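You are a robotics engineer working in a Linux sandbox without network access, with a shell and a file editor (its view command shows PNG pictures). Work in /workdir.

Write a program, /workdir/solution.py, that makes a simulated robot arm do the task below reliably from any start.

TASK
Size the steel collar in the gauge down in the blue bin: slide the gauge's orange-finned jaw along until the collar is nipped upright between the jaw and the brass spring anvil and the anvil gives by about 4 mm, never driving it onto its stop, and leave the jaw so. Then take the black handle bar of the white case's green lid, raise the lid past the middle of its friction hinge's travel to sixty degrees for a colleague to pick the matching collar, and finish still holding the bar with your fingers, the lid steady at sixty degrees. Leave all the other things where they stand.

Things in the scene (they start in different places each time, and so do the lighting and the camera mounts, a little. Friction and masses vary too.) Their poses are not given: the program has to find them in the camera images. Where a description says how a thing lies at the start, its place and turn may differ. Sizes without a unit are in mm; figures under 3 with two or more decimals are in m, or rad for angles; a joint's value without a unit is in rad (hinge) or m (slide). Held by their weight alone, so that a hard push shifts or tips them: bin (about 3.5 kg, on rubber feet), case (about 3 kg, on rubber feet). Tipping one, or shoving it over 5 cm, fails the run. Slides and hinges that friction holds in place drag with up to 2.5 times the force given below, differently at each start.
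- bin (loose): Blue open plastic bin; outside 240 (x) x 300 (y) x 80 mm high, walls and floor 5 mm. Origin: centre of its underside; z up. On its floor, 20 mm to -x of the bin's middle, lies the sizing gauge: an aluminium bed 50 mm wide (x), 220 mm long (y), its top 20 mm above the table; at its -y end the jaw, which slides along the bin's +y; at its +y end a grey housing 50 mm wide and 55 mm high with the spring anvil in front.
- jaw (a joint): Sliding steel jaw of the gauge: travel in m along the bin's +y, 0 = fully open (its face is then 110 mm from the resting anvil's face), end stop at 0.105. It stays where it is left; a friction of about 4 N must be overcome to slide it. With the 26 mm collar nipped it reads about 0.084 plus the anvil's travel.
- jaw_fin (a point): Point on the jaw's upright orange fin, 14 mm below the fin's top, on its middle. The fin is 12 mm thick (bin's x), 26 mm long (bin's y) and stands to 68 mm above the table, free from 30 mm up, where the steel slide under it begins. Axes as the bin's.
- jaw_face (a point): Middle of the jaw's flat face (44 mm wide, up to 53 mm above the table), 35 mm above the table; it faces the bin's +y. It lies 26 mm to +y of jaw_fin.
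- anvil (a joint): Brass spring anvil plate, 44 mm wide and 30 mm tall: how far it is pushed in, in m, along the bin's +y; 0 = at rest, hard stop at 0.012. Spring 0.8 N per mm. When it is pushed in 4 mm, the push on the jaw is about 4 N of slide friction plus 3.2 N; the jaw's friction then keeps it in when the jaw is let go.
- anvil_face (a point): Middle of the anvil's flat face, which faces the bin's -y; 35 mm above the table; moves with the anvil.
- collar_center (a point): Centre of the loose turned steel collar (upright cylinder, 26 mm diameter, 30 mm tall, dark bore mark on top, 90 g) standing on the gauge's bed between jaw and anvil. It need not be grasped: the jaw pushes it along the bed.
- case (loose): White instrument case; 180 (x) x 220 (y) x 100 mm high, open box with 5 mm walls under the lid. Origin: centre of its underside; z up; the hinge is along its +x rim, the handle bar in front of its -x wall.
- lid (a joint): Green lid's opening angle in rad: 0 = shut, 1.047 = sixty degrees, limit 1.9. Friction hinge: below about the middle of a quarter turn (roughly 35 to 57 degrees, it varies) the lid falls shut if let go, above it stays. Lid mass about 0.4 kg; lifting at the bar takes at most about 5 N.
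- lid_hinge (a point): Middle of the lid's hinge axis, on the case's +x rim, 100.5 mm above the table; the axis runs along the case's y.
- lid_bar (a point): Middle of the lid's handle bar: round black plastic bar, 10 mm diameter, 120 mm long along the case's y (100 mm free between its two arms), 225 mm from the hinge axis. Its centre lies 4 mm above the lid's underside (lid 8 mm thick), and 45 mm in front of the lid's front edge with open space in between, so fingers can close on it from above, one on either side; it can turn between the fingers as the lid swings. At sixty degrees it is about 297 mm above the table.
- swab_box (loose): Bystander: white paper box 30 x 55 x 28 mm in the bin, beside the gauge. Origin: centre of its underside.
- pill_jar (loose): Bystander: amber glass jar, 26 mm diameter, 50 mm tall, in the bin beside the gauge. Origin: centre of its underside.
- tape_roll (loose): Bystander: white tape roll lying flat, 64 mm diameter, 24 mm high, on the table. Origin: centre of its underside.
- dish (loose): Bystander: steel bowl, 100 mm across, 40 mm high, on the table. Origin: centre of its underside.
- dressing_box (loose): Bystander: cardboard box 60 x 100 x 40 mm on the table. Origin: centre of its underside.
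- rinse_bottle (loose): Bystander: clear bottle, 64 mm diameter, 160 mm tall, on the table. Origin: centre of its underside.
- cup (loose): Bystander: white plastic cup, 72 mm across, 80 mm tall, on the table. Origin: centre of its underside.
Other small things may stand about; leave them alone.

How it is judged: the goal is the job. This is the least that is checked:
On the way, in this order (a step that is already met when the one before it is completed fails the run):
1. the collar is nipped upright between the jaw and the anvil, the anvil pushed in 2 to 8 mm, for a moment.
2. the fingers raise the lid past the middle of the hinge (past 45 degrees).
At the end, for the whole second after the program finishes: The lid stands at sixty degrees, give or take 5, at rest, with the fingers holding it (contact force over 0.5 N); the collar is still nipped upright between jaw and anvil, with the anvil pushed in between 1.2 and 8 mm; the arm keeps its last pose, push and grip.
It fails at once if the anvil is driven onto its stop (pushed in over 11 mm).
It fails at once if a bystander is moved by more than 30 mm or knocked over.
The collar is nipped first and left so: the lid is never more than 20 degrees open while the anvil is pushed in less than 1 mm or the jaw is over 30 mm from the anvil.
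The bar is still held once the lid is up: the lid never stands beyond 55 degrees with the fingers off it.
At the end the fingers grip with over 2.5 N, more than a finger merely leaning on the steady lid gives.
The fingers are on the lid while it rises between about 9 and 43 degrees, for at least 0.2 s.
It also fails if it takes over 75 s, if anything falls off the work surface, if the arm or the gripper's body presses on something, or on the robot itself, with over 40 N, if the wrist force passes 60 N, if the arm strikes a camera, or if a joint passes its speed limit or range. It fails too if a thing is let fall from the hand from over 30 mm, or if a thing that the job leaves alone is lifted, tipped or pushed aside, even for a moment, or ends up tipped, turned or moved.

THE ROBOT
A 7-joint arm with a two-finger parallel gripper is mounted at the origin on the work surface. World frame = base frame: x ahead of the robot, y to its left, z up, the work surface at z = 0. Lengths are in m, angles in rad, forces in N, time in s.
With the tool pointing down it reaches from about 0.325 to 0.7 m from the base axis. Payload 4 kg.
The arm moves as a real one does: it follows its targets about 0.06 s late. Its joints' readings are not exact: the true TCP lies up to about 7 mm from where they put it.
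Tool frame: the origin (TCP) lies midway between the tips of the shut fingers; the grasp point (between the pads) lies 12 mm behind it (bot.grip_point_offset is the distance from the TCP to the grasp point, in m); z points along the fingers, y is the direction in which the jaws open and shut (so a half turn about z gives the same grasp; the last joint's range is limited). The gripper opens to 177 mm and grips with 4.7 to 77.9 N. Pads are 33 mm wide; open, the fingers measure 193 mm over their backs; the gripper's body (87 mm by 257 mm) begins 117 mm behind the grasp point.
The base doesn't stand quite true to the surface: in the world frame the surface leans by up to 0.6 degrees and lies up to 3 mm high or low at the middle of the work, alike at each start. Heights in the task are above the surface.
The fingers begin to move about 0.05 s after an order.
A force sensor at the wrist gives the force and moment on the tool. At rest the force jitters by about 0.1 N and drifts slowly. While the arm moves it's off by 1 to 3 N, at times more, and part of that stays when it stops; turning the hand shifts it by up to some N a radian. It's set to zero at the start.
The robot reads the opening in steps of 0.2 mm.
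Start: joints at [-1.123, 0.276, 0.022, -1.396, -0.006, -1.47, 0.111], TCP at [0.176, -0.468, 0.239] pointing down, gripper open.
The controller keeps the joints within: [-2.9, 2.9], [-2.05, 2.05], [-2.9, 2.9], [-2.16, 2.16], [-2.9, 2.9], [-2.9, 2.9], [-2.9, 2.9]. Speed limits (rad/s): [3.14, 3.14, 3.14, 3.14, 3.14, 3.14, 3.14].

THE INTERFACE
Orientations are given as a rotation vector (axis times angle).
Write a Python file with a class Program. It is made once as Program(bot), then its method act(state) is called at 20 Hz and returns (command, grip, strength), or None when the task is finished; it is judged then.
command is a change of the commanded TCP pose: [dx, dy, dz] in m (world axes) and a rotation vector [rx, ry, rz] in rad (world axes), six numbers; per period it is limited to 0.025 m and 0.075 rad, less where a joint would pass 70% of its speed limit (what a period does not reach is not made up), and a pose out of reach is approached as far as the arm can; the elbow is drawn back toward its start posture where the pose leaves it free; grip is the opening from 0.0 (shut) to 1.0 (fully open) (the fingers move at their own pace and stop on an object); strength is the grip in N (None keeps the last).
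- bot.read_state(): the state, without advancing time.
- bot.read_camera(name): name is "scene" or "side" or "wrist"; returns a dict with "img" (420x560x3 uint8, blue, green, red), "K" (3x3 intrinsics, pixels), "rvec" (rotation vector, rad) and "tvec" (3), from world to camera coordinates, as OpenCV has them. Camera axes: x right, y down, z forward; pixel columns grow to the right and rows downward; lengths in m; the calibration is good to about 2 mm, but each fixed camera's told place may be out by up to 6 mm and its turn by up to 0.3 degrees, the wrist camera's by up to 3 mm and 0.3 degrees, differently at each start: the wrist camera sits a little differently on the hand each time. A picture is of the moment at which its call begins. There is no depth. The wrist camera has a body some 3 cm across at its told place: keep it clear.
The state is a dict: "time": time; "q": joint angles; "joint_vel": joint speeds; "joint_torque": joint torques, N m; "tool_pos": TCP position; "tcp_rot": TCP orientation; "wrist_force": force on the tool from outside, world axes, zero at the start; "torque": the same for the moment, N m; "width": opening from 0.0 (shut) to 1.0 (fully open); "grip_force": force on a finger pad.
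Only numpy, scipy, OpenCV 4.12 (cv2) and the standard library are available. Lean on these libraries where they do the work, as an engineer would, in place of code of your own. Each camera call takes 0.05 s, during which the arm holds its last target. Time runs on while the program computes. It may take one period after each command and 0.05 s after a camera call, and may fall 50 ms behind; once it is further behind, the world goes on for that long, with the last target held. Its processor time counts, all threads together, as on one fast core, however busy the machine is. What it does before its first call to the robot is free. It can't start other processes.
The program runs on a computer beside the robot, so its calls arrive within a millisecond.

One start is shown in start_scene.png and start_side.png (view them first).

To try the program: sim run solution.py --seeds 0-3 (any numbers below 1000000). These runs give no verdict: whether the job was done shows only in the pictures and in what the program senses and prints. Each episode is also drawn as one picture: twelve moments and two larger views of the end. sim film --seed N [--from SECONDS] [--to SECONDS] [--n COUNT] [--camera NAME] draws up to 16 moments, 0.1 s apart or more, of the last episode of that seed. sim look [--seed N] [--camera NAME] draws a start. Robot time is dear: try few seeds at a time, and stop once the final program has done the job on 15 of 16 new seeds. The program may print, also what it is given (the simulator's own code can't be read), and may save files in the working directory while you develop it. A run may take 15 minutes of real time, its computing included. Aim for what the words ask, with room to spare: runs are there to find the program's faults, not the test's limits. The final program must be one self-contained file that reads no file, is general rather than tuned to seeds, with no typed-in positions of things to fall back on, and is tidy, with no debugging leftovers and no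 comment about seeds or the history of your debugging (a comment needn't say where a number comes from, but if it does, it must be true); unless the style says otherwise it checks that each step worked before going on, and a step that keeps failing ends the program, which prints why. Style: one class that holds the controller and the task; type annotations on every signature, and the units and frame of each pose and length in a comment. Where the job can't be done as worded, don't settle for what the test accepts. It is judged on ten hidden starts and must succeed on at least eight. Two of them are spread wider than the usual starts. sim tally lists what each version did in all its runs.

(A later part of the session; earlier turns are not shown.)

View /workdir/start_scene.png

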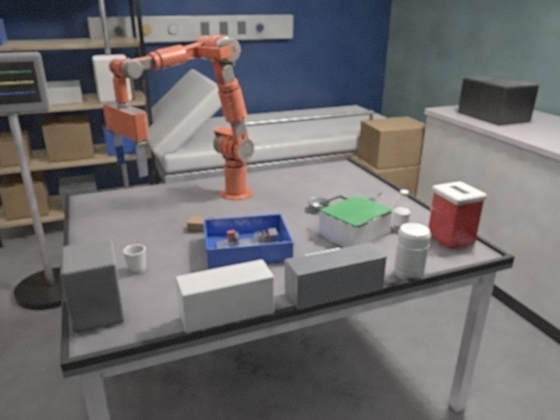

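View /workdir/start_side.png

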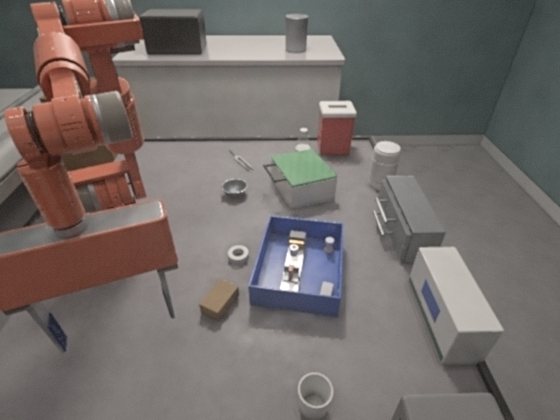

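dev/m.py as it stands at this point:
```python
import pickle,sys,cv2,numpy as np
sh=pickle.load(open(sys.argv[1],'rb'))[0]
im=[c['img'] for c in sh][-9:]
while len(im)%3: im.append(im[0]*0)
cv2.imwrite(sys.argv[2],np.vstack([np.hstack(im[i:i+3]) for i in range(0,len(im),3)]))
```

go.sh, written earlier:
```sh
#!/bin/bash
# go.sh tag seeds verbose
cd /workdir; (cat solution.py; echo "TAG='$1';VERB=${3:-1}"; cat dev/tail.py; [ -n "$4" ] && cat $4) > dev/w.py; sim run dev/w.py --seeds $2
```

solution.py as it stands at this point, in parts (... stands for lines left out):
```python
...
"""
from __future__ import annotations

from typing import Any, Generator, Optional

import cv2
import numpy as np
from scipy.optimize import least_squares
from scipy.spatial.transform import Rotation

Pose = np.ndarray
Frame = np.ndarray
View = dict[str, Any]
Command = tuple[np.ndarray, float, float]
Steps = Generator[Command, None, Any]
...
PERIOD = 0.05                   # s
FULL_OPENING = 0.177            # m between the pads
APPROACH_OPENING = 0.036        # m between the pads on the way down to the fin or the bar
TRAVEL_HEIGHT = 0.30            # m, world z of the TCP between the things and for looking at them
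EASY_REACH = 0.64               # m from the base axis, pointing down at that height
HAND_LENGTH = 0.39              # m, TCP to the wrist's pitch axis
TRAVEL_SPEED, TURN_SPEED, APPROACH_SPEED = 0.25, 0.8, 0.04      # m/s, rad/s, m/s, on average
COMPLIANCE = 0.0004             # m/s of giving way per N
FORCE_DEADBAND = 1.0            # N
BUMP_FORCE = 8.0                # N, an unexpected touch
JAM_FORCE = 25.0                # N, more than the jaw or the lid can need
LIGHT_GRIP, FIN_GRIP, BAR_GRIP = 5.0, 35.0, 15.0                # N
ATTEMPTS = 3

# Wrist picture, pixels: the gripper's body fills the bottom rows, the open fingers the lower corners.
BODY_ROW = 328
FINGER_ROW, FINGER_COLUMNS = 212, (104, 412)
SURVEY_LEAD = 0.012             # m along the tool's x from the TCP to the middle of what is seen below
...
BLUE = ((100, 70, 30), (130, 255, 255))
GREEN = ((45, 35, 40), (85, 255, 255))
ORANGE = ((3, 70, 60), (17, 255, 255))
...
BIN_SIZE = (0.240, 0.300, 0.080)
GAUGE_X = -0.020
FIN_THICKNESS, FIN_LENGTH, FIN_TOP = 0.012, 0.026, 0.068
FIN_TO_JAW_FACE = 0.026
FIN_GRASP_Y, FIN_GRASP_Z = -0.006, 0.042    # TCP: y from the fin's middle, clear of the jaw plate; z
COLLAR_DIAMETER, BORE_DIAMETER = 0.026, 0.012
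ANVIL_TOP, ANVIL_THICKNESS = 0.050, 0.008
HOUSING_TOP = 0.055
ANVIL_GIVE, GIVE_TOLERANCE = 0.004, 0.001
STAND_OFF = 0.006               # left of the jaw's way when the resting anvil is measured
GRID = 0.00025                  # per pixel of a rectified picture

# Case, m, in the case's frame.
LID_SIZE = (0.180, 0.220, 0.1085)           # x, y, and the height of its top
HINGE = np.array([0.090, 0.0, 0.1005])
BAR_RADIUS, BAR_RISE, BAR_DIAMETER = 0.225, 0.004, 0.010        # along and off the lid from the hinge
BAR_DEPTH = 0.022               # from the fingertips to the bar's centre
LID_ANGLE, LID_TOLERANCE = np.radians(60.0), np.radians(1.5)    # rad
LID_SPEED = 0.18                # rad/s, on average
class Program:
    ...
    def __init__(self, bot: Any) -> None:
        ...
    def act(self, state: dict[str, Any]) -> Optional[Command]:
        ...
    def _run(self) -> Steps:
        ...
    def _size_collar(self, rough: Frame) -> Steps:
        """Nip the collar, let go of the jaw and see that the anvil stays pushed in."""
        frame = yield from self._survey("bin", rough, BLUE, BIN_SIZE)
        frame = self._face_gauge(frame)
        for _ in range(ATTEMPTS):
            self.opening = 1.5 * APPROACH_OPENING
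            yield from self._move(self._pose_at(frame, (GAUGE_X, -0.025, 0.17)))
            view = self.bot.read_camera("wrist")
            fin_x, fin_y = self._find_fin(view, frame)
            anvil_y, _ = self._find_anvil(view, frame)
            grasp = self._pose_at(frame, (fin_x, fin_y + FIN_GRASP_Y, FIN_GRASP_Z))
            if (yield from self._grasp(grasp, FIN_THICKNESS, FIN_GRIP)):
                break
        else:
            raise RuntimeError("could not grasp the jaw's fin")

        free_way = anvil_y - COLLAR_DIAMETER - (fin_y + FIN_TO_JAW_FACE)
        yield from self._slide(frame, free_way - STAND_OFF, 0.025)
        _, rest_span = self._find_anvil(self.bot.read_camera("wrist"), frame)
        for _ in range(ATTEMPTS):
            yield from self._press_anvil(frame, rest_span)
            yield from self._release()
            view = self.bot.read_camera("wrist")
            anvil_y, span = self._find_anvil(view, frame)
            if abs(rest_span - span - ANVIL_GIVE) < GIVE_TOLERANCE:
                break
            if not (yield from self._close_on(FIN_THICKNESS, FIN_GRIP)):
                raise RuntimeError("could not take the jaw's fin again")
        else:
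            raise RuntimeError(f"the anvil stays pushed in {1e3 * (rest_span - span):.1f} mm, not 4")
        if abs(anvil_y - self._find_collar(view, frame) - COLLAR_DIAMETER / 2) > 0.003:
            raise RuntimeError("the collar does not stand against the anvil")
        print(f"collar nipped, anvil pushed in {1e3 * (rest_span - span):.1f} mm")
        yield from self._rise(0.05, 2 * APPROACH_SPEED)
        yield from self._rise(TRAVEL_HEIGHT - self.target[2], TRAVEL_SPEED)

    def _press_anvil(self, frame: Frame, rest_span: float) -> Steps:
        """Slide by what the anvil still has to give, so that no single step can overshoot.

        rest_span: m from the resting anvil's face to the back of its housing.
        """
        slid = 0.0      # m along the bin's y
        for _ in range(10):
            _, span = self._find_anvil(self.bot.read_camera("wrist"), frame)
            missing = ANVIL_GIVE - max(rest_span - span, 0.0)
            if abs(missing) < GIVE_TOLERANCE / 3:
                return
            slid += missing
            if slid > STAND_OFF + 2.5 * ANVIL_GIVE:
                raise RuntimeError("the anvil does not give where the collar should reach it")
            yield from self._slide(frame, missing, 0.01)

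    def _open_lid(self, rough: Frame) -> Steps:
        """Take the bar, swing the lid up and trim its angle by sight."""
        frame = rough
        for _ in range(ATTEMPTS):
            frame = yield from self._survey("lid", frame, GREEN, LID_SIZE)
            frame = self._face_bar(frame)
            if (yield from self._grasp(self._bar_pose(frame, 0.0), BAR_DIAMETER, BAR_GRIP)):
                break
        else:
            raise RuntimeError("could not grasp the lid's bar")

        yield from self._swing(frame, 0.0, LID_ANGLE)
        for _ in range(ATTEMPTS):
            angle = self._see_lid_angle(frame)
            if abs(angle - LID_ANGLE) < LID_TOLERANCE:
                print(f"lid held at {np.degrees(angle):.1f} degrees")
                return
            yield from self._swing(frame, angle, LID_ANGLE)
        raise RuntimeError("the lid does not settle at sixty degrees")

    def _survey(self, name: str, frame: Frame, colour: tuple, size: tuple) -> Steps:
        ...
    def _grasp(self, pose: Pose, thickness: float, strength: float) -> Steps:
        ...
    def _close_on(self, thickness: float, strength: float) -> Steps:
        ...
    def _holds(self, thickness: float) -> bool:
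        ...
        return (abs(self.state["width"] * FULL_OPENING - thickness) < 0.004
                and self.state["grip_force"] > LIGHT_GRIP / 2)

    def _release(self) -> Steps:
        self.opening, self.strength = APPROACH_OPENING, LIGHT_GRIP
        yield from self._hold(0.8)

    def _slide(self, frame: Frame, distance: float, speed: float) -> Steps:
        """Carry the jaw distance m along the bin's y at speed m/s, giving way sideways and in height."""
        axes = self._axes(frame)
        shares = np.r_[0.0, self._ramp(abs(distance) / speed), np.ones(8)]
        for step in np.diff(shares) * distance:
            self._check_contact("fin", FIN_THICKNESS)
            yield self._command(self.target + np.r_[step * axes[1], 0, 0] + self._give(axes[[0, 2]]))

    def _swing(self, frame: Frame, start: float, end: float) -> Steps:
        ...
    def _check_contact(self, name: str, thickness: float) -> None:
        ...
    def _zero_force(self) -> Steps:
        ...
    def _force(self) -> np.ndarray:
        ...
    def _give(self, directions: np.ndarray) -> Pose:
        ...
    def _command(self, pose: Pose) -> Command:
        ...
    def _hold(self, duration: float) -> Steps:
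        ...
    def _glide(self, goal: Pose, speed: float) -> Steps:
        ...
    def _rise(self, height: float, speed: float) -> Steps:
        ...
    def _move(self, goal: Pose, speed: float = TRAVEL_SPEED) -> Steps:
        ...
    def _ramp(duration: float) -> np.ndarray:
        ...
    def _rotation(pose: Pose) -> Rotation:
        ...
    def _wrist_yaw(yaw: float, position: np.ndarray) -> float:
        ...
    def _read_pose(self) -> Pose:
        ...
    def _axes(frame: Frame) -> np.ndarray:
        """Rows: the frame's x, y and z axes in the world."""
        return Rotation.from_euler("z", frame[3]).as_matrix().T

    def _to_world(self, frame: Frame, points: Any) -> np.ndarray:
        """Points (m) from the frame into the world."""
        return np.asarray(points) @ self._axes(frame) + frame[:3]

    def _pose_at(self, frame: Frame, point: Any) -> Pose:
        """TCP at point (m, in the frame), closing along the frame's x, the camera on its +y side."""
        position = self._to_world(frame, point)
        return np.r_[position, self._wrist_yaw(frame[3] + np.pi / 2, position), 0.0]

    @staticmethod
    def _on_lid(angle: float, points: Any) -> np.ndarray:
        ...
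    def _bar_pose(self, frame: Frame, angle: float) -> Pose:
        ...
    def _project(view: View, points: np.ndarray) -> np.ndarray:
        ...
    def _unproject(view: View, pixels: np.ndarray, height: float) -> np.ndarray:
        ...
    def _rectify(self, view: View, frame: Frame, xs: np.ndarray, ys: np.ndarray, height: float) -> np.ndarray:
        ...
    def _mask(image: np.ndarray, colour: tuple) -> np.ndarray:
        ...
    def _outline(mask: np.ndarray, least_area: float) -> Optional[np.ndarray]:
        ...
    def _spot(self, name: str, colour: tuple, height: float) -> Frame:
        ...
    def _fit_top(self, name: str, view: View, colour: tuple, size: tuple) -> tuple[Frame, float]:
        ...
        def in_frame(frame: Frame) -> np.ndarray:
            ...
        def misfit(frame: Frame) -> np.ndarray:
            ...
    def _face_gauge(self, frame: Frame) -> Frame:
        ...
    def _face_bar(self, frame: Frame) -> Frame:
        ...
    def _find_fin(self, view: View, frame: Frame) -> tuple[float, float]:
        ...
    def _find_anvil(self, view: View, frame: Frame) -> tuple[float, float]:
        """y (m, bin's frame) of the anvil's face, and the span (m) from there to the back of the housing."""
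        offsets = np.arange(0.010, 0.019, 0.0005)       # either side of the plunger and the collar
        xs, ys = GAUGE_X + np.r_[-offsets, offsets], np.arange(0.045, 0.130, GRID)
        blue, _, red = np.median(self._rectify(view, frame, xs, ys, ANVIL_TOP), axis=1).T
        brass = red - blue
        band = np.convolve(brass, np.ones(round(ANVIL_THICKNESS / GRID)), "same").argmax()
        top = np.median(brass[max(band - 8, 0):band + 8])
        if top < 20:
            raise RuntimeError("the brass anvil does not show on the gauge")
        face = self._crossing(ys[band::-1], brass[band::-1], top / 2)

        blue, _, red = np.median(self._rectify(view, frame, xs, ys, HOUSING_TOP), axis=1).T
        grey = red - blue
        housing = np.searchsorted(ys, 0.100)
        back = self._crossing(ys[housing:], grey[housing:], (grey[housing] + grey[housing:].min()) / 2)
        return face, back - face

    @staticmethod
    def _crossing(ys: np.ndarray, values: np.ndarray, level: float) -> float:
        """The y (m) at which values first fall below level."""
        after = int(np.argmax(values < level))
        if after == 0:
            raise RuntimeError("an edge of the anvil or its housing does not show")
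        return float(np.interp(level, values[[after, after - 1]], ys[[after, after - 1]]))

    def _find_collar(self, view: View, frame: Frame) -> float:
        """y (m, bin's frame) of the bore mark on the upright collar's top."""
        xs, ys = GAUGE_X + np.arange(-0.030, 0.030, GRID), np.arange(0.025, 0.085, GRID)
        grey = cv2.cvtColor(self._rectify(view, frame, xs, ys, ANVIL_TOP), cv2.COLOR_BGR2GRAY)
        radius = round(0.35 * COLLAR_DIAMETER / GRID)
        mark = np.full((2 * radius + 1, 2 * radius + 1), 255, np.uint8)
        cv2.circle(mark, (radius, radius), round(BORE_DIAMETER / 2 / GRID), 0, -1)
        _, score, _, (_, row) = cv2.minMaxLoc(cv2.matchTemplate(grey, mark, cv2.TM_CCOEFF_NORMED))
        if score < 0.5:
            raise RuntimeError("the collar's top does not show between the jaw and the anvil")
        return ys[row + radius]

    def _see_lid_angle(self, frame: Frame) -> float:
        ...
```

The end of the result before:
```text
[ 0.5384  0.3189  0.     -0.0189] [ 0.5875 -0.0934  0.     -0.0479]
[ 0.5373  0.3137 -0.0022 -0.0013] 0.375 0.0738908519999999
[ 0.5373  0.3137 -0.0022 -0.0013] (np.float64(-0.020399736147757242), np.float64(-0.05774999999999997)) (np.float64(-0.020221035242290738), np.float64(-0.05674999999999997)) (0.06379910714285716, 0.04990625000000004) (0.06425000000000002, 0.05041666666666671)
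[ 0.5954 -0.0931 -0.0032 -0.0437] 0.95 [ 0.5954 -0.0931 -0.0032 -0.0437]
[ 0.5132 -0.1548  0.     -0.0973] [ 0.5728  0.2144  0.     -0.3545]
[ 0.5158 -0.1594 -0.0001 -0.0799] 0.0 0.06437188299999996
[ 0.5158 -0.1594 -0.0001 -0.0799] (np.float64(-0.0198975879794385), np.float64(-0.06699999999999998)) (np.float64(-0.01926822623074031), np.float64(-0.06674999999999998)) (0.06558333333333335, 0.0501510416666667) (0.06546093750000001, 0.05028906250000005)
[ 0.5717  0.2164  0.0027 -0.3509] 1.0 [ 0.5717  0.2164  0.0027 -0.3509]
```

```bash
cd /workdir; dev/go.sh a 3-4
```

```text
seed 3: ran (20.96 s, 0.06 s of it while the program computed)
  peaks (forces smoothed over 0.04 s; joint_speed as a share of its limit): {'wrist_N': 7.4, 'joint_speed': 0.32}
  printed:
    0.0 _spot [ 0.5136 -0.1548  0.     -0.0973] [0. 0. 0.]
    0.0 _spot [ 0.5722  0.214   0.     -0.363 ] [0. 0. 0.]
    5.3 _fit_top [ 5.158e-01 -1.592e-01 -6.000e-04 -7.920e-02  1.000e+00] [-0.3 -0.1 -0.9]
    7.8 _find_fin [-0.02   -0.0675] [-0.3 -0.4 -0.5]
    7.8 _find_anvil [0.065  0.0504] [-0.3 -0.4 -0.5]
    16.0 _find_anvil [0.0651 0.0497] [-0.4 -5.6 -0.2]
    16.0 _find_anvil [0.0651 0.0497] [-0.4 -5.6 -0.2]
    16.9 _find_anvil [0.0651 0.05  ] [-1.3 -5.3 -0.2]
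    17.8 _find_anvil [0.0652 0.0504] [-1.2 -5.1  0.5]
    18.6 _find_anvil [0.0654 0.0503] [-0.6 -6.   0.4]
    19.4 _find_anvil [0.0683 0.0474] [-1.1 -7.5 -0.2]
    stopped at 19.4 s: the anvil does not give where the collar should reach it
    /workdir/data/a_0.514_-0.155.pkl
seed 4: ran (21.85 s)
  peaks (forces smoothed over 0.04 s; joint_speed as a share of its limit): {'wrist_N': 6.71, 'joint_speed': 0.41}
  printed:
    0.0 _spot [ 0.5385  0.319   0.     -0.0211] [0. 0. 0.]
    0.0 _spot [ 0.5871 -0.094   0.     -0.0458] [0. 0. 0.]
    5.3 _fit_top [ 0.5371  0.3139 -0.0024 -0.0017  1.    ] [ 0.7  0.3 -0.1]
    7.8 _find_fin [-0.0204 -0.0577] [ 1.4  0.6 -0.5]
    7.8 _find_anvil [0.0638 0.0501] [ 1.4  0.6 -0.5]
    16.9 _find_anvil [0.0632 0.0494] [-1.4 -4.9  0.7]
    16.9 _find_anvil [0.0632 0.0494] [-1.4 -4.9  0.7]
    17.9 _find_anvil [0.0632 0.0495] [-1.  -4.8  0.6]
    18.7 _find_anvil [0.0632 0.0498] [-1.3 -5.5  0.4]
    19.6 _find_anvil [0.0632 0.05  ] [-1.3 -4.9  0.3]
    20.4 _find_anvil [0.0645 0.049 ] [-1.6 -6.1  0.8]
    stopped at 20.4 s: the anvil does not give where the collar should reach it
    /workdir/data/a_0.539_0.319.pkl
seed 3 drawn, picture: /workdir/pics/film_5_3.png
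seed 4 drawn, picture: /workdir/pics/film_5_4.png
2 run
```

```bash
cd /workdir; python3 dev/m.py data/a_0.514_-0.155.pkl data/m0.png; cat > dev/l.py <<'E'
import pickle,sys,numpy as np
np.set_printoptions(precision=2,suppress=True,linewidth=170)
log=pickle.load(open(sys.argv[1],'rb'))[1]
for l in log[::int(sys.argv[4])]:
    if float(sys.argv[2])<l['time']<float(sys.argv[3]): print(f"{l['time']:.2f}",l['tool_pos']*1e3,(l['target'][:3]-l['tool_pos'])*1e3,l['F'],round(l['width']*177,1),round(l['grip_force'],1))
E
python3 dev/l.py data/a_0.514_-0.155.pkl 9 20 3
```

View /workdir/data/m0.png

```text
9.10 [ 491.   -231.17   88.74] [ 0.14  1.01 -3.66] [ 0.89 -0.05  0.2 ] 36.0 0.0
9.25 [ 490.69 -231.07   82.46] [ 0.46  0.91 -4.95] [-0.25 -0.24  0.83] 36.0 0.0
9.40 [ 490.52 -231.01   74.07] [ 0.62  0.85 -5.64] [-0.29 -0.62  0.64] 36.0 0.0
9.55 [ 490.44 -230.95   64.7 ] [ 0.7   0.79 -5.57] [ 0.03 -1.03  0.86] 36.0 0.0
9.70 [ 490.39 -230.95   55.62] [ 0.75  0.79 -4.7 ] [-0.14 -0.86  0.36] 36.0 0.0
9.85 [ 490.38 -230.96   48.07] [ 0.77  0.8  -3.12] [ 0.2  -0.99  0.31] 36.0 0.0
10.00 [ 490.39 -230.94   43.1 ] [ 0.76  0.78 -1.04] [ 0.05 -0.4  -0.35] 36.0 0.0
10.15 [ 490.4  -230.98   41.39] [0.75 0.82 0.47] [ 0.07 -0.32 -0.02] 36.0 0.0
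10.30 [ 490.22 -230.92   41.32] [0.92 0.76 0.54] [-0.07 -0.69  0.3 ] 36.0 0.0
10.45 [ 489.95 -230.82   41.13] [1.19 0.66 0.72] [-0.37 -0.4  -0.03] 36.0 0.0
10.60 [ 489.72 -230.74   40.98] [1.42 0.58 0.88] [-0.19 -0.24  0.09] 33.6 0.0
10.75 [ 489.49 -230.66   40.83] [1.65 0.49 1.03] [ 0.07 -0.32 -0.22] 29.0 0.0
10.90 [ 489.36 -230.62   40.74] [1.79 0.46 1.12] [-0.29 -0.5  -0.05] 24.2 0.0
11.05 [ 490.   -230.83   41.1 ] [1.14 0.67 0.76] [-0.01 -0.31  0.25] 19.6 0.0
11.20 [ 490.29 -230.96   41.29] [0.85 0.8  0.57] [ 0.14 -0.13  0.17] 14.9 0.0
11.35 [ 489.97 -230.87   41.33] [1.17 0.7  0.53] [-0.24 -0.37 -0.32] 11.9 5.0
11.50 [ 489.97 -230.86   41.33] [1.17 0.7  0.53] [-0.32 -0.39 -0.5 ] 11.9 5.0
11.65 [ 489.97 -230.87   41.33] [1.17 0.7  0.53] [-0.34 -0.51 -0.63] 11.9 5.0
11.80 [ 489.98 -230.85   41.33] [1.16 0.69 0.53] [-0.39 -0.48 -0.87] 11.9 5.0
11.95 [ 489.99 -230.86   41.34] [1.15 0.7  0.51] [-0.54 -0.43 -0.85] 11.9 5.0
12.10 [ 489.99 -230.86   41.33] [1.16 0.7  0.53] [-1.11 -0.38 -0.48] 11.9 9.3
12.25 [ 490.01 -230.89   41.34] [1.12 0.73 0.52] [-1.18 -0.22 -0.58] 11.9 22.1
12.40 [ 490.05 -230.87   41.34] [1.06 0.71 0.52] [-1.49 -0.16 -0.36] 11.7 35.0
12.55 [ 490.02 -230.86   41.32] [1.04 0.71 0.53] [-1.81 -0.12 -0.41] 11.7 35.0
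12.70 [ 490.03 -230.88   41.33] [1.02 1.19 0.53] [-2.01 -0.09 -0.65] 11.7 35.0
12.85 [ 490.04 -230.88   41.34] [1.05 2.55 0.52] [-2.26 -0.12 -0.83] 11.7 35.0
13.00 [ 490.06 -230.83   41.38] [1.1  4.74 0.47] [-3.71 -1.94 -1.59] 11.7 35.0
13.15 [ 490.01 -230.83   41.35] [1.27 7.79 0.55] [-2.49 -2.8   2.74] 11.7 35.0
13.30 [ 490.11 -228.85   41.44] [1.43 9.6  0.46] [-2.2  -5.63  0.24] 11.7 35.0
13.45 [ 490.51 -224.06   41.45] [1.38 9.24 0.45] [-1.41 -5.4   0.77] 11.7 35.0
13.60 [ 490.93 -219.01   41.47] [1.34 9.16 0.43] [-1.53 -5.86 -0.92] 11.7 35.0
13.75 [ 491.36 -213.5    41.49] [1.3  9.03 0.43] [-2.4  -6.2   1.92] 11.7 35.0
13.90 [ 491.82 -207.83   41.52] [1.28 9.04 0.42] [-1.73 -5.53  0.31] 11.7 35.0
14.05 [ 492.29 -202.13   41.56] [1.22 9.14 0.39] [-3.08 -4.54  1.57] 11.7 35.0
14.20 [ 492.76 -196.27   41.6 ] [1.16 9.1  0.36] [-1.5  -5.16  0.29] 11.7 35.0
14.35 [ 493.18 -190.48   41.62] [1.18 8.97 0.34] [-0.91 -5.22  0.76] 11.7 35.0
14.50 [ 493.63 -184.85   41.63] [1.14 8.73 0.33] [-1.74 -4.68  1.1 ] 11.7 35.0
14.65 [ 494.08 -179.58   41.68] [1.07 8.42 0.3 ] [-1.61 -5.94  1.32] 11.7 35.0
14.80 [ 494.45 -174.73   41.69] [1.02 8.   0.3 ] [-1.54 -5.86  1.24] 11.7 35.0
14.95 [ 494.78 -170.47   41.72] [0.96 7.54 0.3 ] [-1.66 -4.89  1.2 ] 11.7 35.0
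15.10 [ 495.06 -167.07   41.74] [0.91 7.17 0.3 ] [-1.53 -5.71  1.85] 11.7 35.0
15.25 [ 495.28 -164.19   41.74] [0.85 6.52 0.34] [-1.82 -5.35  1.32] 11.7 35.0
15.40 [ 495.45 -162.2    41.76] [0.79 5.9  0.32] [-1.19 -5.03  0.78] 11.7 35.0
15.55 [ 495.53 -161.12   41.76] [0.74 5.28 0.33] [-1.   -5.39  0.62] 11.7 35.0
15.70 [ 495.53 -160.89   41.77] [0.74 5.05 0.32] [-0.85 -5.4   0.71] 11.7 35.0
15.85 [ 495.53 -160.85   41.78] [0.74 5.   0.31] [-0.81 -5.39  0.2 ] 11.7 35.0
16.00 [ 495.54 -160.82   41.8 ] [0.74 5.13 0.28] [-0.43 -5.58 -0.22] 11.7 35.0
16.25 [ 495.58 -160.32   41.79] [0.85 6.46 0.3 ] [-0.94 -5.63  0.14] 11.7 35.0
16.40 [ 495.74 -158.31   41.78] [0.82 6.3  0.32] [-1.94 -5.76  1.22] 11.7 35.0
16.55 [ 495.87 -156.87   41.79] [0.7  5.01 0.33] [-1.5  -5.25  0.97] 11.7 35.0
16.70 [ 495.86 -156.85   41.79] [0.7  4.99 0.32] [-1.45 -5.29  0.65] 11.7 35.0
16.85 [ 495.87 -156.85   41.82] [0.69 4.99 0.29] [-1.33 -5.38 -0.1 ] 11.7 35.0
17.05 [ 495.86 -156.71   41.81] [0.79 6.08 0.3 ] [-1.35 -5.21 -0.09] 11.7 35.0
17.20 [ 495.99 -155.08   41.79] [0.83 6.63 0.32] [-0.97 -4.87  1.11] 11.7 35.0
17.35 [ 496.15 -153.1    41.81] [0.73 5.23 0.32] [-1.33 -5.14  1.39] 11.7 35.0
17.50 [ 496.18 -152.87   41.82] [0.68 5.   0.31] [-1.62 -4.95  1.11] 11.7 35.0
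17.65 [ 496.17 -152.86   41.84] [0.68 4.99 0.3 ] [-1.25 -5.02  0.69] 11.7 35.0
17.85 [ 496.17 -152.86   41.82] [0.74 5.58 0.31] [-1.29 -4.91  0.51] 11.7 35.0
18.00 [ 496.25 -151.83   41.83] [0.82 6.72 0.31] [-0.84 -5.42  1.17] 11.7 35.0
18.15 [ 496.42 -149.66   41.83] [0.73 5.78 0.33] [-0.84 -6.22  1.46] 11.7 35.0
18.30 [ 496.48 -148.99   41.84] [0.67 5.11 0.32] [-0.79 -5.64  0.93] 11.7 35.0
18.45 [ 496.49 -148.99   41.85] [0.66 5.11 0.31] [-0.65 -5.85  0.65] 11.7 35.0
18.60 [ 496.47 -149.01   41.84] [0.69 5.28 0.32] [-0.58 -5.99  0.37] 11.7 35.0
18.80 [ 496.51 -148.63   41.86] [0.79 6.75 0.3 ] [-0.74 -6.29  0.6 ] 11.7 35.0
18.95 [ 496.63 -147.03   41.87] [0.82 6.98 0.29] [-0.91 -7.02  0.74] 11.7 35.0
19.10 [ 496.68 -146.16   41.88] [0.78 6.27 0.28] [-1.1  -7.88  0.34] 11.7 35.0
19.25 [ 496.69 -146.15   41.88] [0.77 6.26 0.28] [-0.98 -7.57  0.13] 11.7 35.0
19.40 [ 496.7  -146.17   41.9 ] [0.76 6.28 0.26] [-1.01 -7.55 -0.27] 11.7 35.0
```

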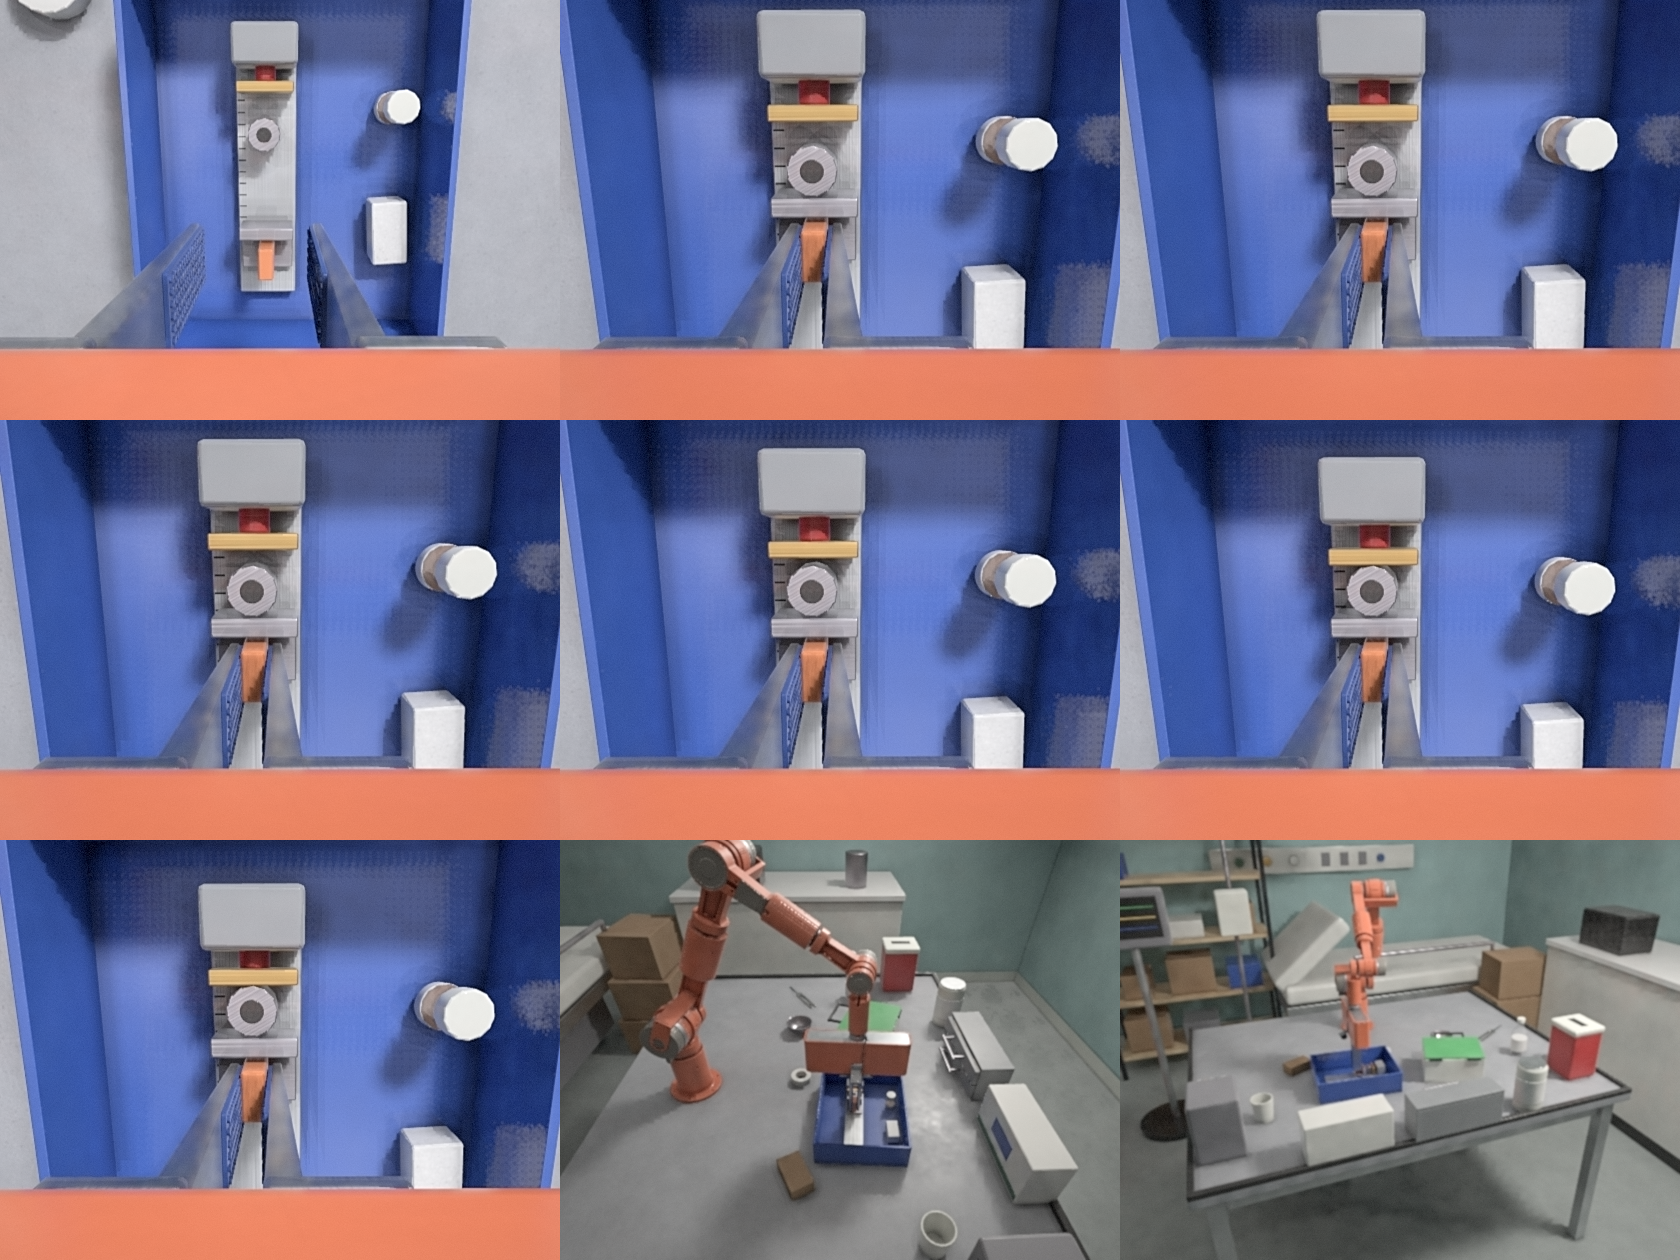

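```bash
cd /workdir; cat > dev/off2.py <<'E'
import sys;sys.path.insert(0,'/workdir')
import pickle,glob,numpy as np,solution as S,cv2
np.set_printoptions(precision=2,suppress=True,linewidth=200)
p=S.Program(None);out=[]
for f in glob.glob('data/a_*.pkl'):
    sh,log,calls=pickle.load(open(f,'rb'))
    for n,i,a,r in calls:
        if n!='_find_anvil':continue
        fr=a[0];v=sh[i];ys=np.arange(.055,.1,S.GRID)
        b,g,rr=np.median(p._rectify(v,fr,S.GAUGE_X+np.arange(-.003,.003,.0005),ys,.042),axis=1).T
        red=rr-g;k=np.searchsorted(ys,r[0]+.0105);e=p._crossing(ys[k:],red[k:],red[k:].max()/2)
        print(np.array([r[0],r[0]+r[1],e,e-r[0]])*1e3,red[k::3].astype(int))
        out.append(p._rectify(v,fr,S.GAUGE_X+np.arange(-.03,.03,S.GRID),np.arange(.125,.0,-S.GRID),.05))
cv2.imwrite('data/m.png',np.vstack([np.hstack(out[:7]),np.hstack(out[7:14])]))
E
python3 dev/off2.py
```

View /workdir/data/m.png

```text
[ 63.75 113.83  84.44  20.69] [ 79  87  94  99 103 105 106 105 102 100  96  89  78  64  44  27  12   2  -2  -5  -5  -5  -5  -5  -5  -6  -5  -6  -5  -5  -5  -6  -5  -5  -5]
[ 63.16 112.57  83.79  20.62] [91 95 96 96 96 96 96 97 97 97 95 91 81 59 33 10  0 -4 -4 -5 -5 -5 -5 -6 -5 -5 -6 -6 -5 -5 -6 -6 -5 -6 -5 -6]
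[ 63.18 112.61  83.83  20.65] [91 95 96 96 96 95 96 96 97 96 95 92 81 60 32 10  0 -4 -4 -5 -5 -5 -5 -5 -6 -6 -6 -6 -6 -6 -6 -5 -6 -5 -6 -5]
[ 63.2  112.72  83.64  20.44] [90 95 97 96 96 95 96 96 96 96 95 91 78 53 27  6 -2 -4 -5 -5 -5 -5 -5 -5 -5 -6 -6 -5 -6 -6 -6 -6 -6 -6 -6 -6]
[ 63.16 112.96  83.56  20.4 ] [87 92 93 94 94 94 95 96 95 96 94 90 76 50 24  5 -1 -3 -4 -5 -5 -5 -5 -5 -5 -5 -5 -5 -5 -5 -5 -6 -6 -6 -5 -5]
[ 63.2  113.15  83.31  20.12] [85 89 90 91 91 92 92 92 92 93 91 85 67 38 15  1 -2 -4 -4 -5 -4 -5 -5 -5 -5 -5 -5 -5 -6 -5 -6 -6 -5 -5 -6 -5]
[ 64.49 113.46  83.28  18.79] [82 84 88 89 90 90 91 91 91 86 71 47 19  2 -3 -4 -5 -4 -4 -4 -4 -4 -5 -5 -5 -5 -5 -5 -5 -5 -5 -6 -6 -5]
[ 64.99 115.36  84.19  19.2 ] [86 91 92 89 84 79 73 69 64 61 56 50 43 34 23 14  8  3  1  0 -1 -1 -1 -2 -1 -1 -1 -2 -2 -1 -1 -1 -2]
[ 65.14 114.82  82.88  17.74] [96 97 89 78 68 59 55 51 51 50 46 43 37 27 17 10  7  3  1  0  0 -1  0 -1 -1 -1 -1 -1 -1 -2 -2 -2 -2]
[ 65.14 114.82  83.25  18.11] [97 93 89 78 67 60 54 54 51 50 48 46 37 28 18 11  5  3  1  1  0  0  0 -1  0 -1 -1 -1 -2 -1 -2 -2 -2]
[ 65.14 115.14  83.81  18.67] [98 98 92 81 70 63 58 55 54 52 51 48 40 28 17  8  4  2  0  0  0 -1 -1 -1  0  0 -1 -1 -1 -1 -1 -1 -1]
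[ 65.18 115.54  84.25  19.07] [97 96 91 82 69 63 58 56 55 54 53 50 44 34 19  8  3  1  0  0  0  0 -1 -1 -1 -1 -1 -1 -1 -1 -1  0 -1]
[ 65.43 115.73  83.9   18.47] [97 95 88 76 66 59 56 54 53 54 51 45 34 21 10  3  1  0  0  0 -1  0 -1 -1 -1  0 -1 -1 -1  0  0 -1  0]
[ 68.25 115.69  84.8   16.55] [69 62 58 55 52 51 49 44 35 23 13  7  4  2  1  0  0  0  0 -1 -1 -1  0  0 -1 -1  0  0  0]
```

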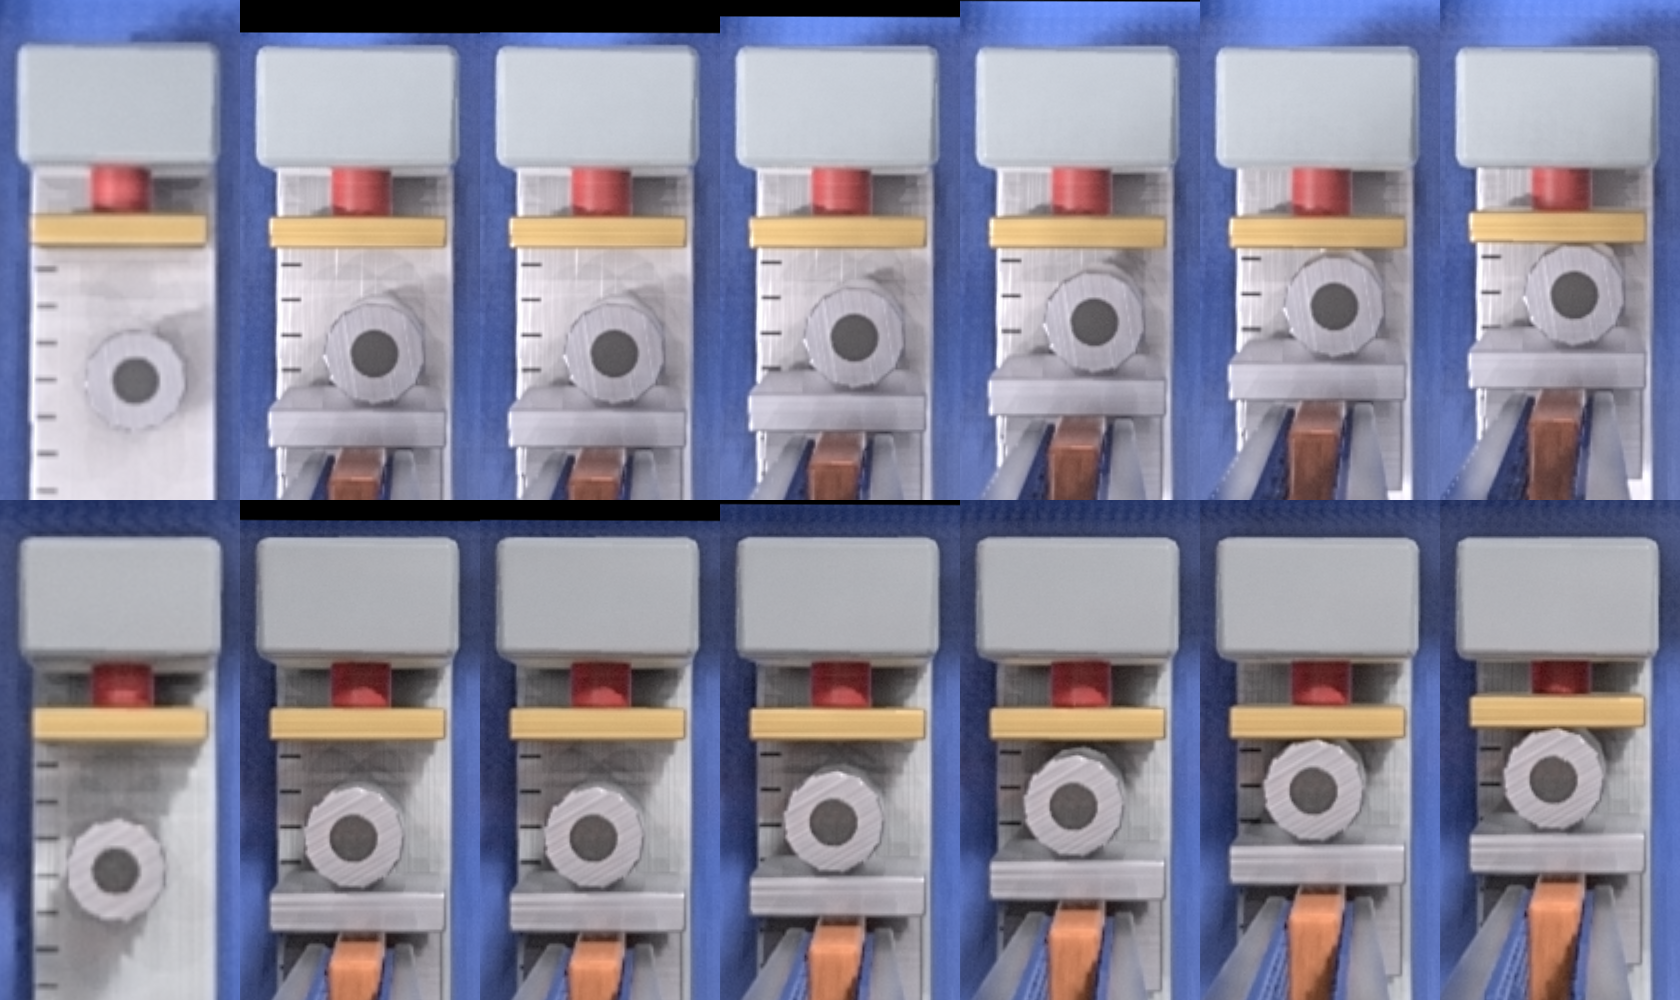

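```bash
cd /workdir; python3 - <<'E'
s=open('solution.py').read()
def rep(a,b):
    global s
    assert s.count(a)==1,a
    s=s.replace(a,b)
def between(a,b,new):
    global s
    i=s.index(a);j=s.index(b,i);s=s[:i]+new+s[j:]
between("        free_way = anvil_y","            view = self.bot.read_camera(\"wrist\")\n            anvil_y, span",'''        touch_y = self._hand_y(frame) + anvil_y - COLLAR_DIAMETER - (fin_y + FIN_TO_JAW_FACE)
        for _ in range(2):      # the second slide makes up for the arm's flex under the jaw's drag
            yield from self._slide(frame, touch_y - STAND_OFF - self._hand_y(frame))
        _, rest_span = self._find_anvil(self.bot.read_camera("wrist"), frame)
        for _ in range(ATTEMPTS):
            yield from self._press_anvil(frame, rest_span, touch_y)
            yield from self._ease_off(frame)
            yield from self._release()
''')
between("    def _press_anvil","    def _open_lid",'''    def _press_anvil(self, frame: Frame, rest_span: float, touch_y: float) -> Steps:
        """Slide by what the anvil still has to give, so that no single step can overshoot.

        rest_span: m from the resting anvil's face to the back of its housing.
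        touch_y: y of the TCP (m, bin's frame) at which the collar should meet the anvil.
        """
        for _ in range(12):
            _, span = self._find_anvil(self.bot.read_camera("wrist"), frame)
            missing = ANVIL_GIVE - max(rest_span - span, 0.0)
            if abs(missing) < GIVE_TOLERANCE / 3:
                return
            if self._hand_y(frame) + missing > touch_y + ANVIL_GIVE + STAND_OFF:
                raise RuntimeError("the anvil does not give where the collar should reach it")
            yield from self._slide(frame, missing)

''')
between("    def _slide","        for step in",'''    def _ease_off(self, frame: Frame) -> Steps:
        """Take most of the flex out of the arm, so that the hand does not spring at the jaw when it lets go."""
        along = self._axes(frame)[1]
        flex = (self.target[:3] - self.state["tool_pos"]) @ along
        yield from self._slide(frame, np.clip(flex, -KEPT_FLEX, KEPT_FLEX) - flex)

    def _slide(self, frame: Frame, distance: float) -> Steps:
        """Carry the jaw distance m along the bin's y, giving way sideways and in height."""
        axes = self._axes(frame)
        shares = np.r_[0.0, self._ramp(abs(distance) / SLIDE_SPEED), np.ones(8)]
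''')
rep("BUMP_FORCE = 8.0","KEPT_FLEX = 0.002               # m by which the target still leads the hand when it lets go of the jaw\nBUMP_FORCE = 8.0")
rep("GRID = 0.00025 ","SLIDE_SPEED = 0.025             # m/s, on average\nGRID = 0.00025 ")
rep("COMPLIANCE = 0.0004","COMPLIANCE = 0.0008")
rep('''    def _pose_at(''','''    def _hand_y(self, frame: Frame) -> float:
        """y of the TCP as read, m in the frame."""
        return float((self.state["tool_pos"] - frame[:3]) @ self._axes(frame)[1])

    def _pose_at(''')
between("        brass = red - blue","    def _find_collar",'''        brass = red - blue
        band = ys[np.convolve(brass, np.ones(round(ANVIL_THICKNESS / GRID)), "same").argmax()]
        face = self._edge("anvil", ys, brass, band - ANVIL_THICKNESS / 2, 0.004)
        blue, _, red = np.median(self._rectify(view, frame, xs, ys, HOUSING_TOP), axis=1).T
        back = self._edge("anvil's housing", ys, blue - red, HOUSING_BACK, 0.008)
        return face, back - face

    @staticmethod
    def _edge(name: str, ys: np.ndarray, values: np.ndarray, near: float, within: float) -> float:
        """The y (m) of the steepest rise of values, no more than within m from near."""
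        rise = np.gradient(gaussian_filter1d(values, 2))
        steepest = ys[np.argmax(np.where(np.abs(ys - near) < within, rise, -np.inf))]
        rise = np.where(np.abs(ys - steepest) < 0.002, np.maximum(rise, 0.0), 0.0)
        if rise.sum() < 15:
            raise RuntimeError(f"the edge of the {name} does not show")
        return float(np.average(ys, weights=rise ** 2))

''')
rep("HOUSING_TOP = 0.055","HOUSING_TOP, HOUSING_BACK = 0.055, 0.115    # z, y")
rep("from scipy.optimize","from scipy.ndimage import gaussian_filter1d\nfrom scipy.optimize")
open('solution.py','w').write(s)
E
cat > dev/off3.py <<'E'
import sys;sys.path.insert(0,'/workdir')
import pickle,glob,numpy as np,solution as S,cv2
np.set_printoptions(precision=2,suppress=True,linewidth=200)
p=S.Program(None)
for f in glob.glob(sys.argv[1]):
    sh,log,calls=pickle.load(open(f,'rb'))
    for n,i,a,r in calls:
        if n=='_find_anvil': print(np.array(p._find_anvil(sh[i],a[0]))*1e3,p._find_collar(sh[i],a[0]))
E
python3 dev/off3.py 'data/a_*'; dev/go.sh b 3-4
```

```text
[63.96 49.48] 0.07575000000000004
[63.25 49.29] 0.03675000000000001
[63.25 49.33] 0.03675000000000001
[63.25 49.3 ] 0.040750000000000015
[63.2  49.37] 0.04450000000000002
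[63.21 49.41] 0.04850000000000002
[64.59 48.03] 0.051250000000000025
[64.96 50.04] 0.03400000000000001
[65.22 49.56] 0.040500000000000015
[65.24 49.53] 0.040500000000000015
[65.22 49.57] 0.04450000000000002
[65.26 49.59] 0.04850000000000002
[65.53 49.48] 0.052250000000000026
[68.3  46.73] 0.05500000000000003
seed 3: ran (39.94 s, 0.09 s of it while the program computed)
  peaks (forces smoothed over 0.04 s; joint_speed as a share of its limit): {'wrist_N': 8.19, 'joint_speed': 0.39}
  printed:
    0.0 _spot [ 0.5136 -0.1548  0.     -0.0973] [0. 0. 0.]
    0.0 _spot [ 0.5722  0.214   0.     -0.363 ] [0. 0. 0.]
    5.3 _fit_top [ 5.158e-01 -1.592e-01 -6.000e-04 -7.920e-02  1.000e+00] [-0.3 -0.1 -0.9]
    7.8 _find_fin [-0.02   -0.0675] [-0.3 -0.4 -0.5]
    7.8 _find_anvil [0.065 0.05 ] [-0.3 -0.4 -0.5]
    16.7 _find_anvil [0.0652 0.0497] [-0.9 -5.5  0.5]
    16.7 _find_anvil [0.0652 0.0496] [-0.9 -5.5  0.5]
    17.5 _find_anvil [0.0651 0.0498] [-0.7 -5.1  0.6]
    18.2 _find_anvil [0.0662 0.0487] [-0.2 -5.8 -0.4]
    19.0 _find_anvil [0.0682 0.0467] [-0.3 -7.  -0.8]
    19.8 _find_anvil [0.0687 0.0464] [-0.5 -7.9 -0.8]
    20.5 _find_anvil [0.069 0.046] [-0.8 -8.2 -1.3]
    22.1 _find_anvil [0.0694 0.0455] [ 0.4 -0.2 -0.1]
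    22.1 _find_collar [0.0563] [ 0.4 -0.2 -0.1]
    collar nipped, anvil pushed in 4.2 mm
    26.1 _fit_top [ 0.5721  0.2162  0.0026 -0.3495  1.    ] [ 0.3 -0.   0.2]
    38.4 _see_lid_angle [1.0385] [-3.9  1.   1.3]
    lid held at 59.5 degrees
    /workdir/data/b_0.514_-0.155.pkl
seed 4: ran (41.85 s)
  peaks (forces smoothed over 0.04 s; joint_speed as a share of its limit): {'wrist_N': 9.41, 'joint_speed': 0.45}
  printed:
    0.0 _spot [ 0.5385  0.319   0.     -0.0211] [0. 0. 0.]
    0.0 _spot [ 0.5871 -0.094   0.     -0.0458] [0. 0. 0.]
    5.3 _fit_top [ 0.5371  0.3139 -0.0024 -0.0017  1.    ] [ 0.7  0.3 -0.1]
    7.8 _find_fin [-0.0204 -0.0577] [ 1.4  0.6 -0.5]
    7.8 _find_anvil [0.064  0.0495] [ 1.4  0.6 -0.5]
    17.6 _find_anvil [0.0632 0.0494] [-1.1 -4.9  0.3]
    17.6 _find_anvil [0.0632 0.0494] [-1.1 -4.9  0.3]
    18.4 _find_anvil [0.0632 0.0493] [-0.9 -5.3  0.6]
    19.2 _find_anvil [0.0637 0.0488] [-1.1 -5.5  0.7]
    19.9 _find_anvil [0.0657 0.0468] [-1.4 -6.5  1.1]
    20.7 _find_anvil [0.0665 0.0461] [-0.9 -7.6  0.8]
    21.4 _find_anvil [0.0671 0.0456] [-1.1 -8.2  1. ]
    23.0 _find_anvil [0.0674 0.0453] [-5.  -5.1  1. ]
    23.0 _find_collar [0.0543] [-5.  -5.1  1. ]
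    collar nipped, anvil pushed in 4.1 mm
    28.1 _fit_top [ 0.5955 -0.0931 -0.0041 -0.042   0.8   ] [-0.5  0.2 -0.2]
    40.4 _see_lid_angle [1.0428] [-3.8 -0.3  1.6]
    lid held at 59.8 degrees
    /workdir/data/b_0.539_0.319.pkl
seed 3 drawn, picture: /workdir/pics/film_7_3.png
seed 4 drawn, picture: /workdir/pics/film_7_4.png
2 run
```

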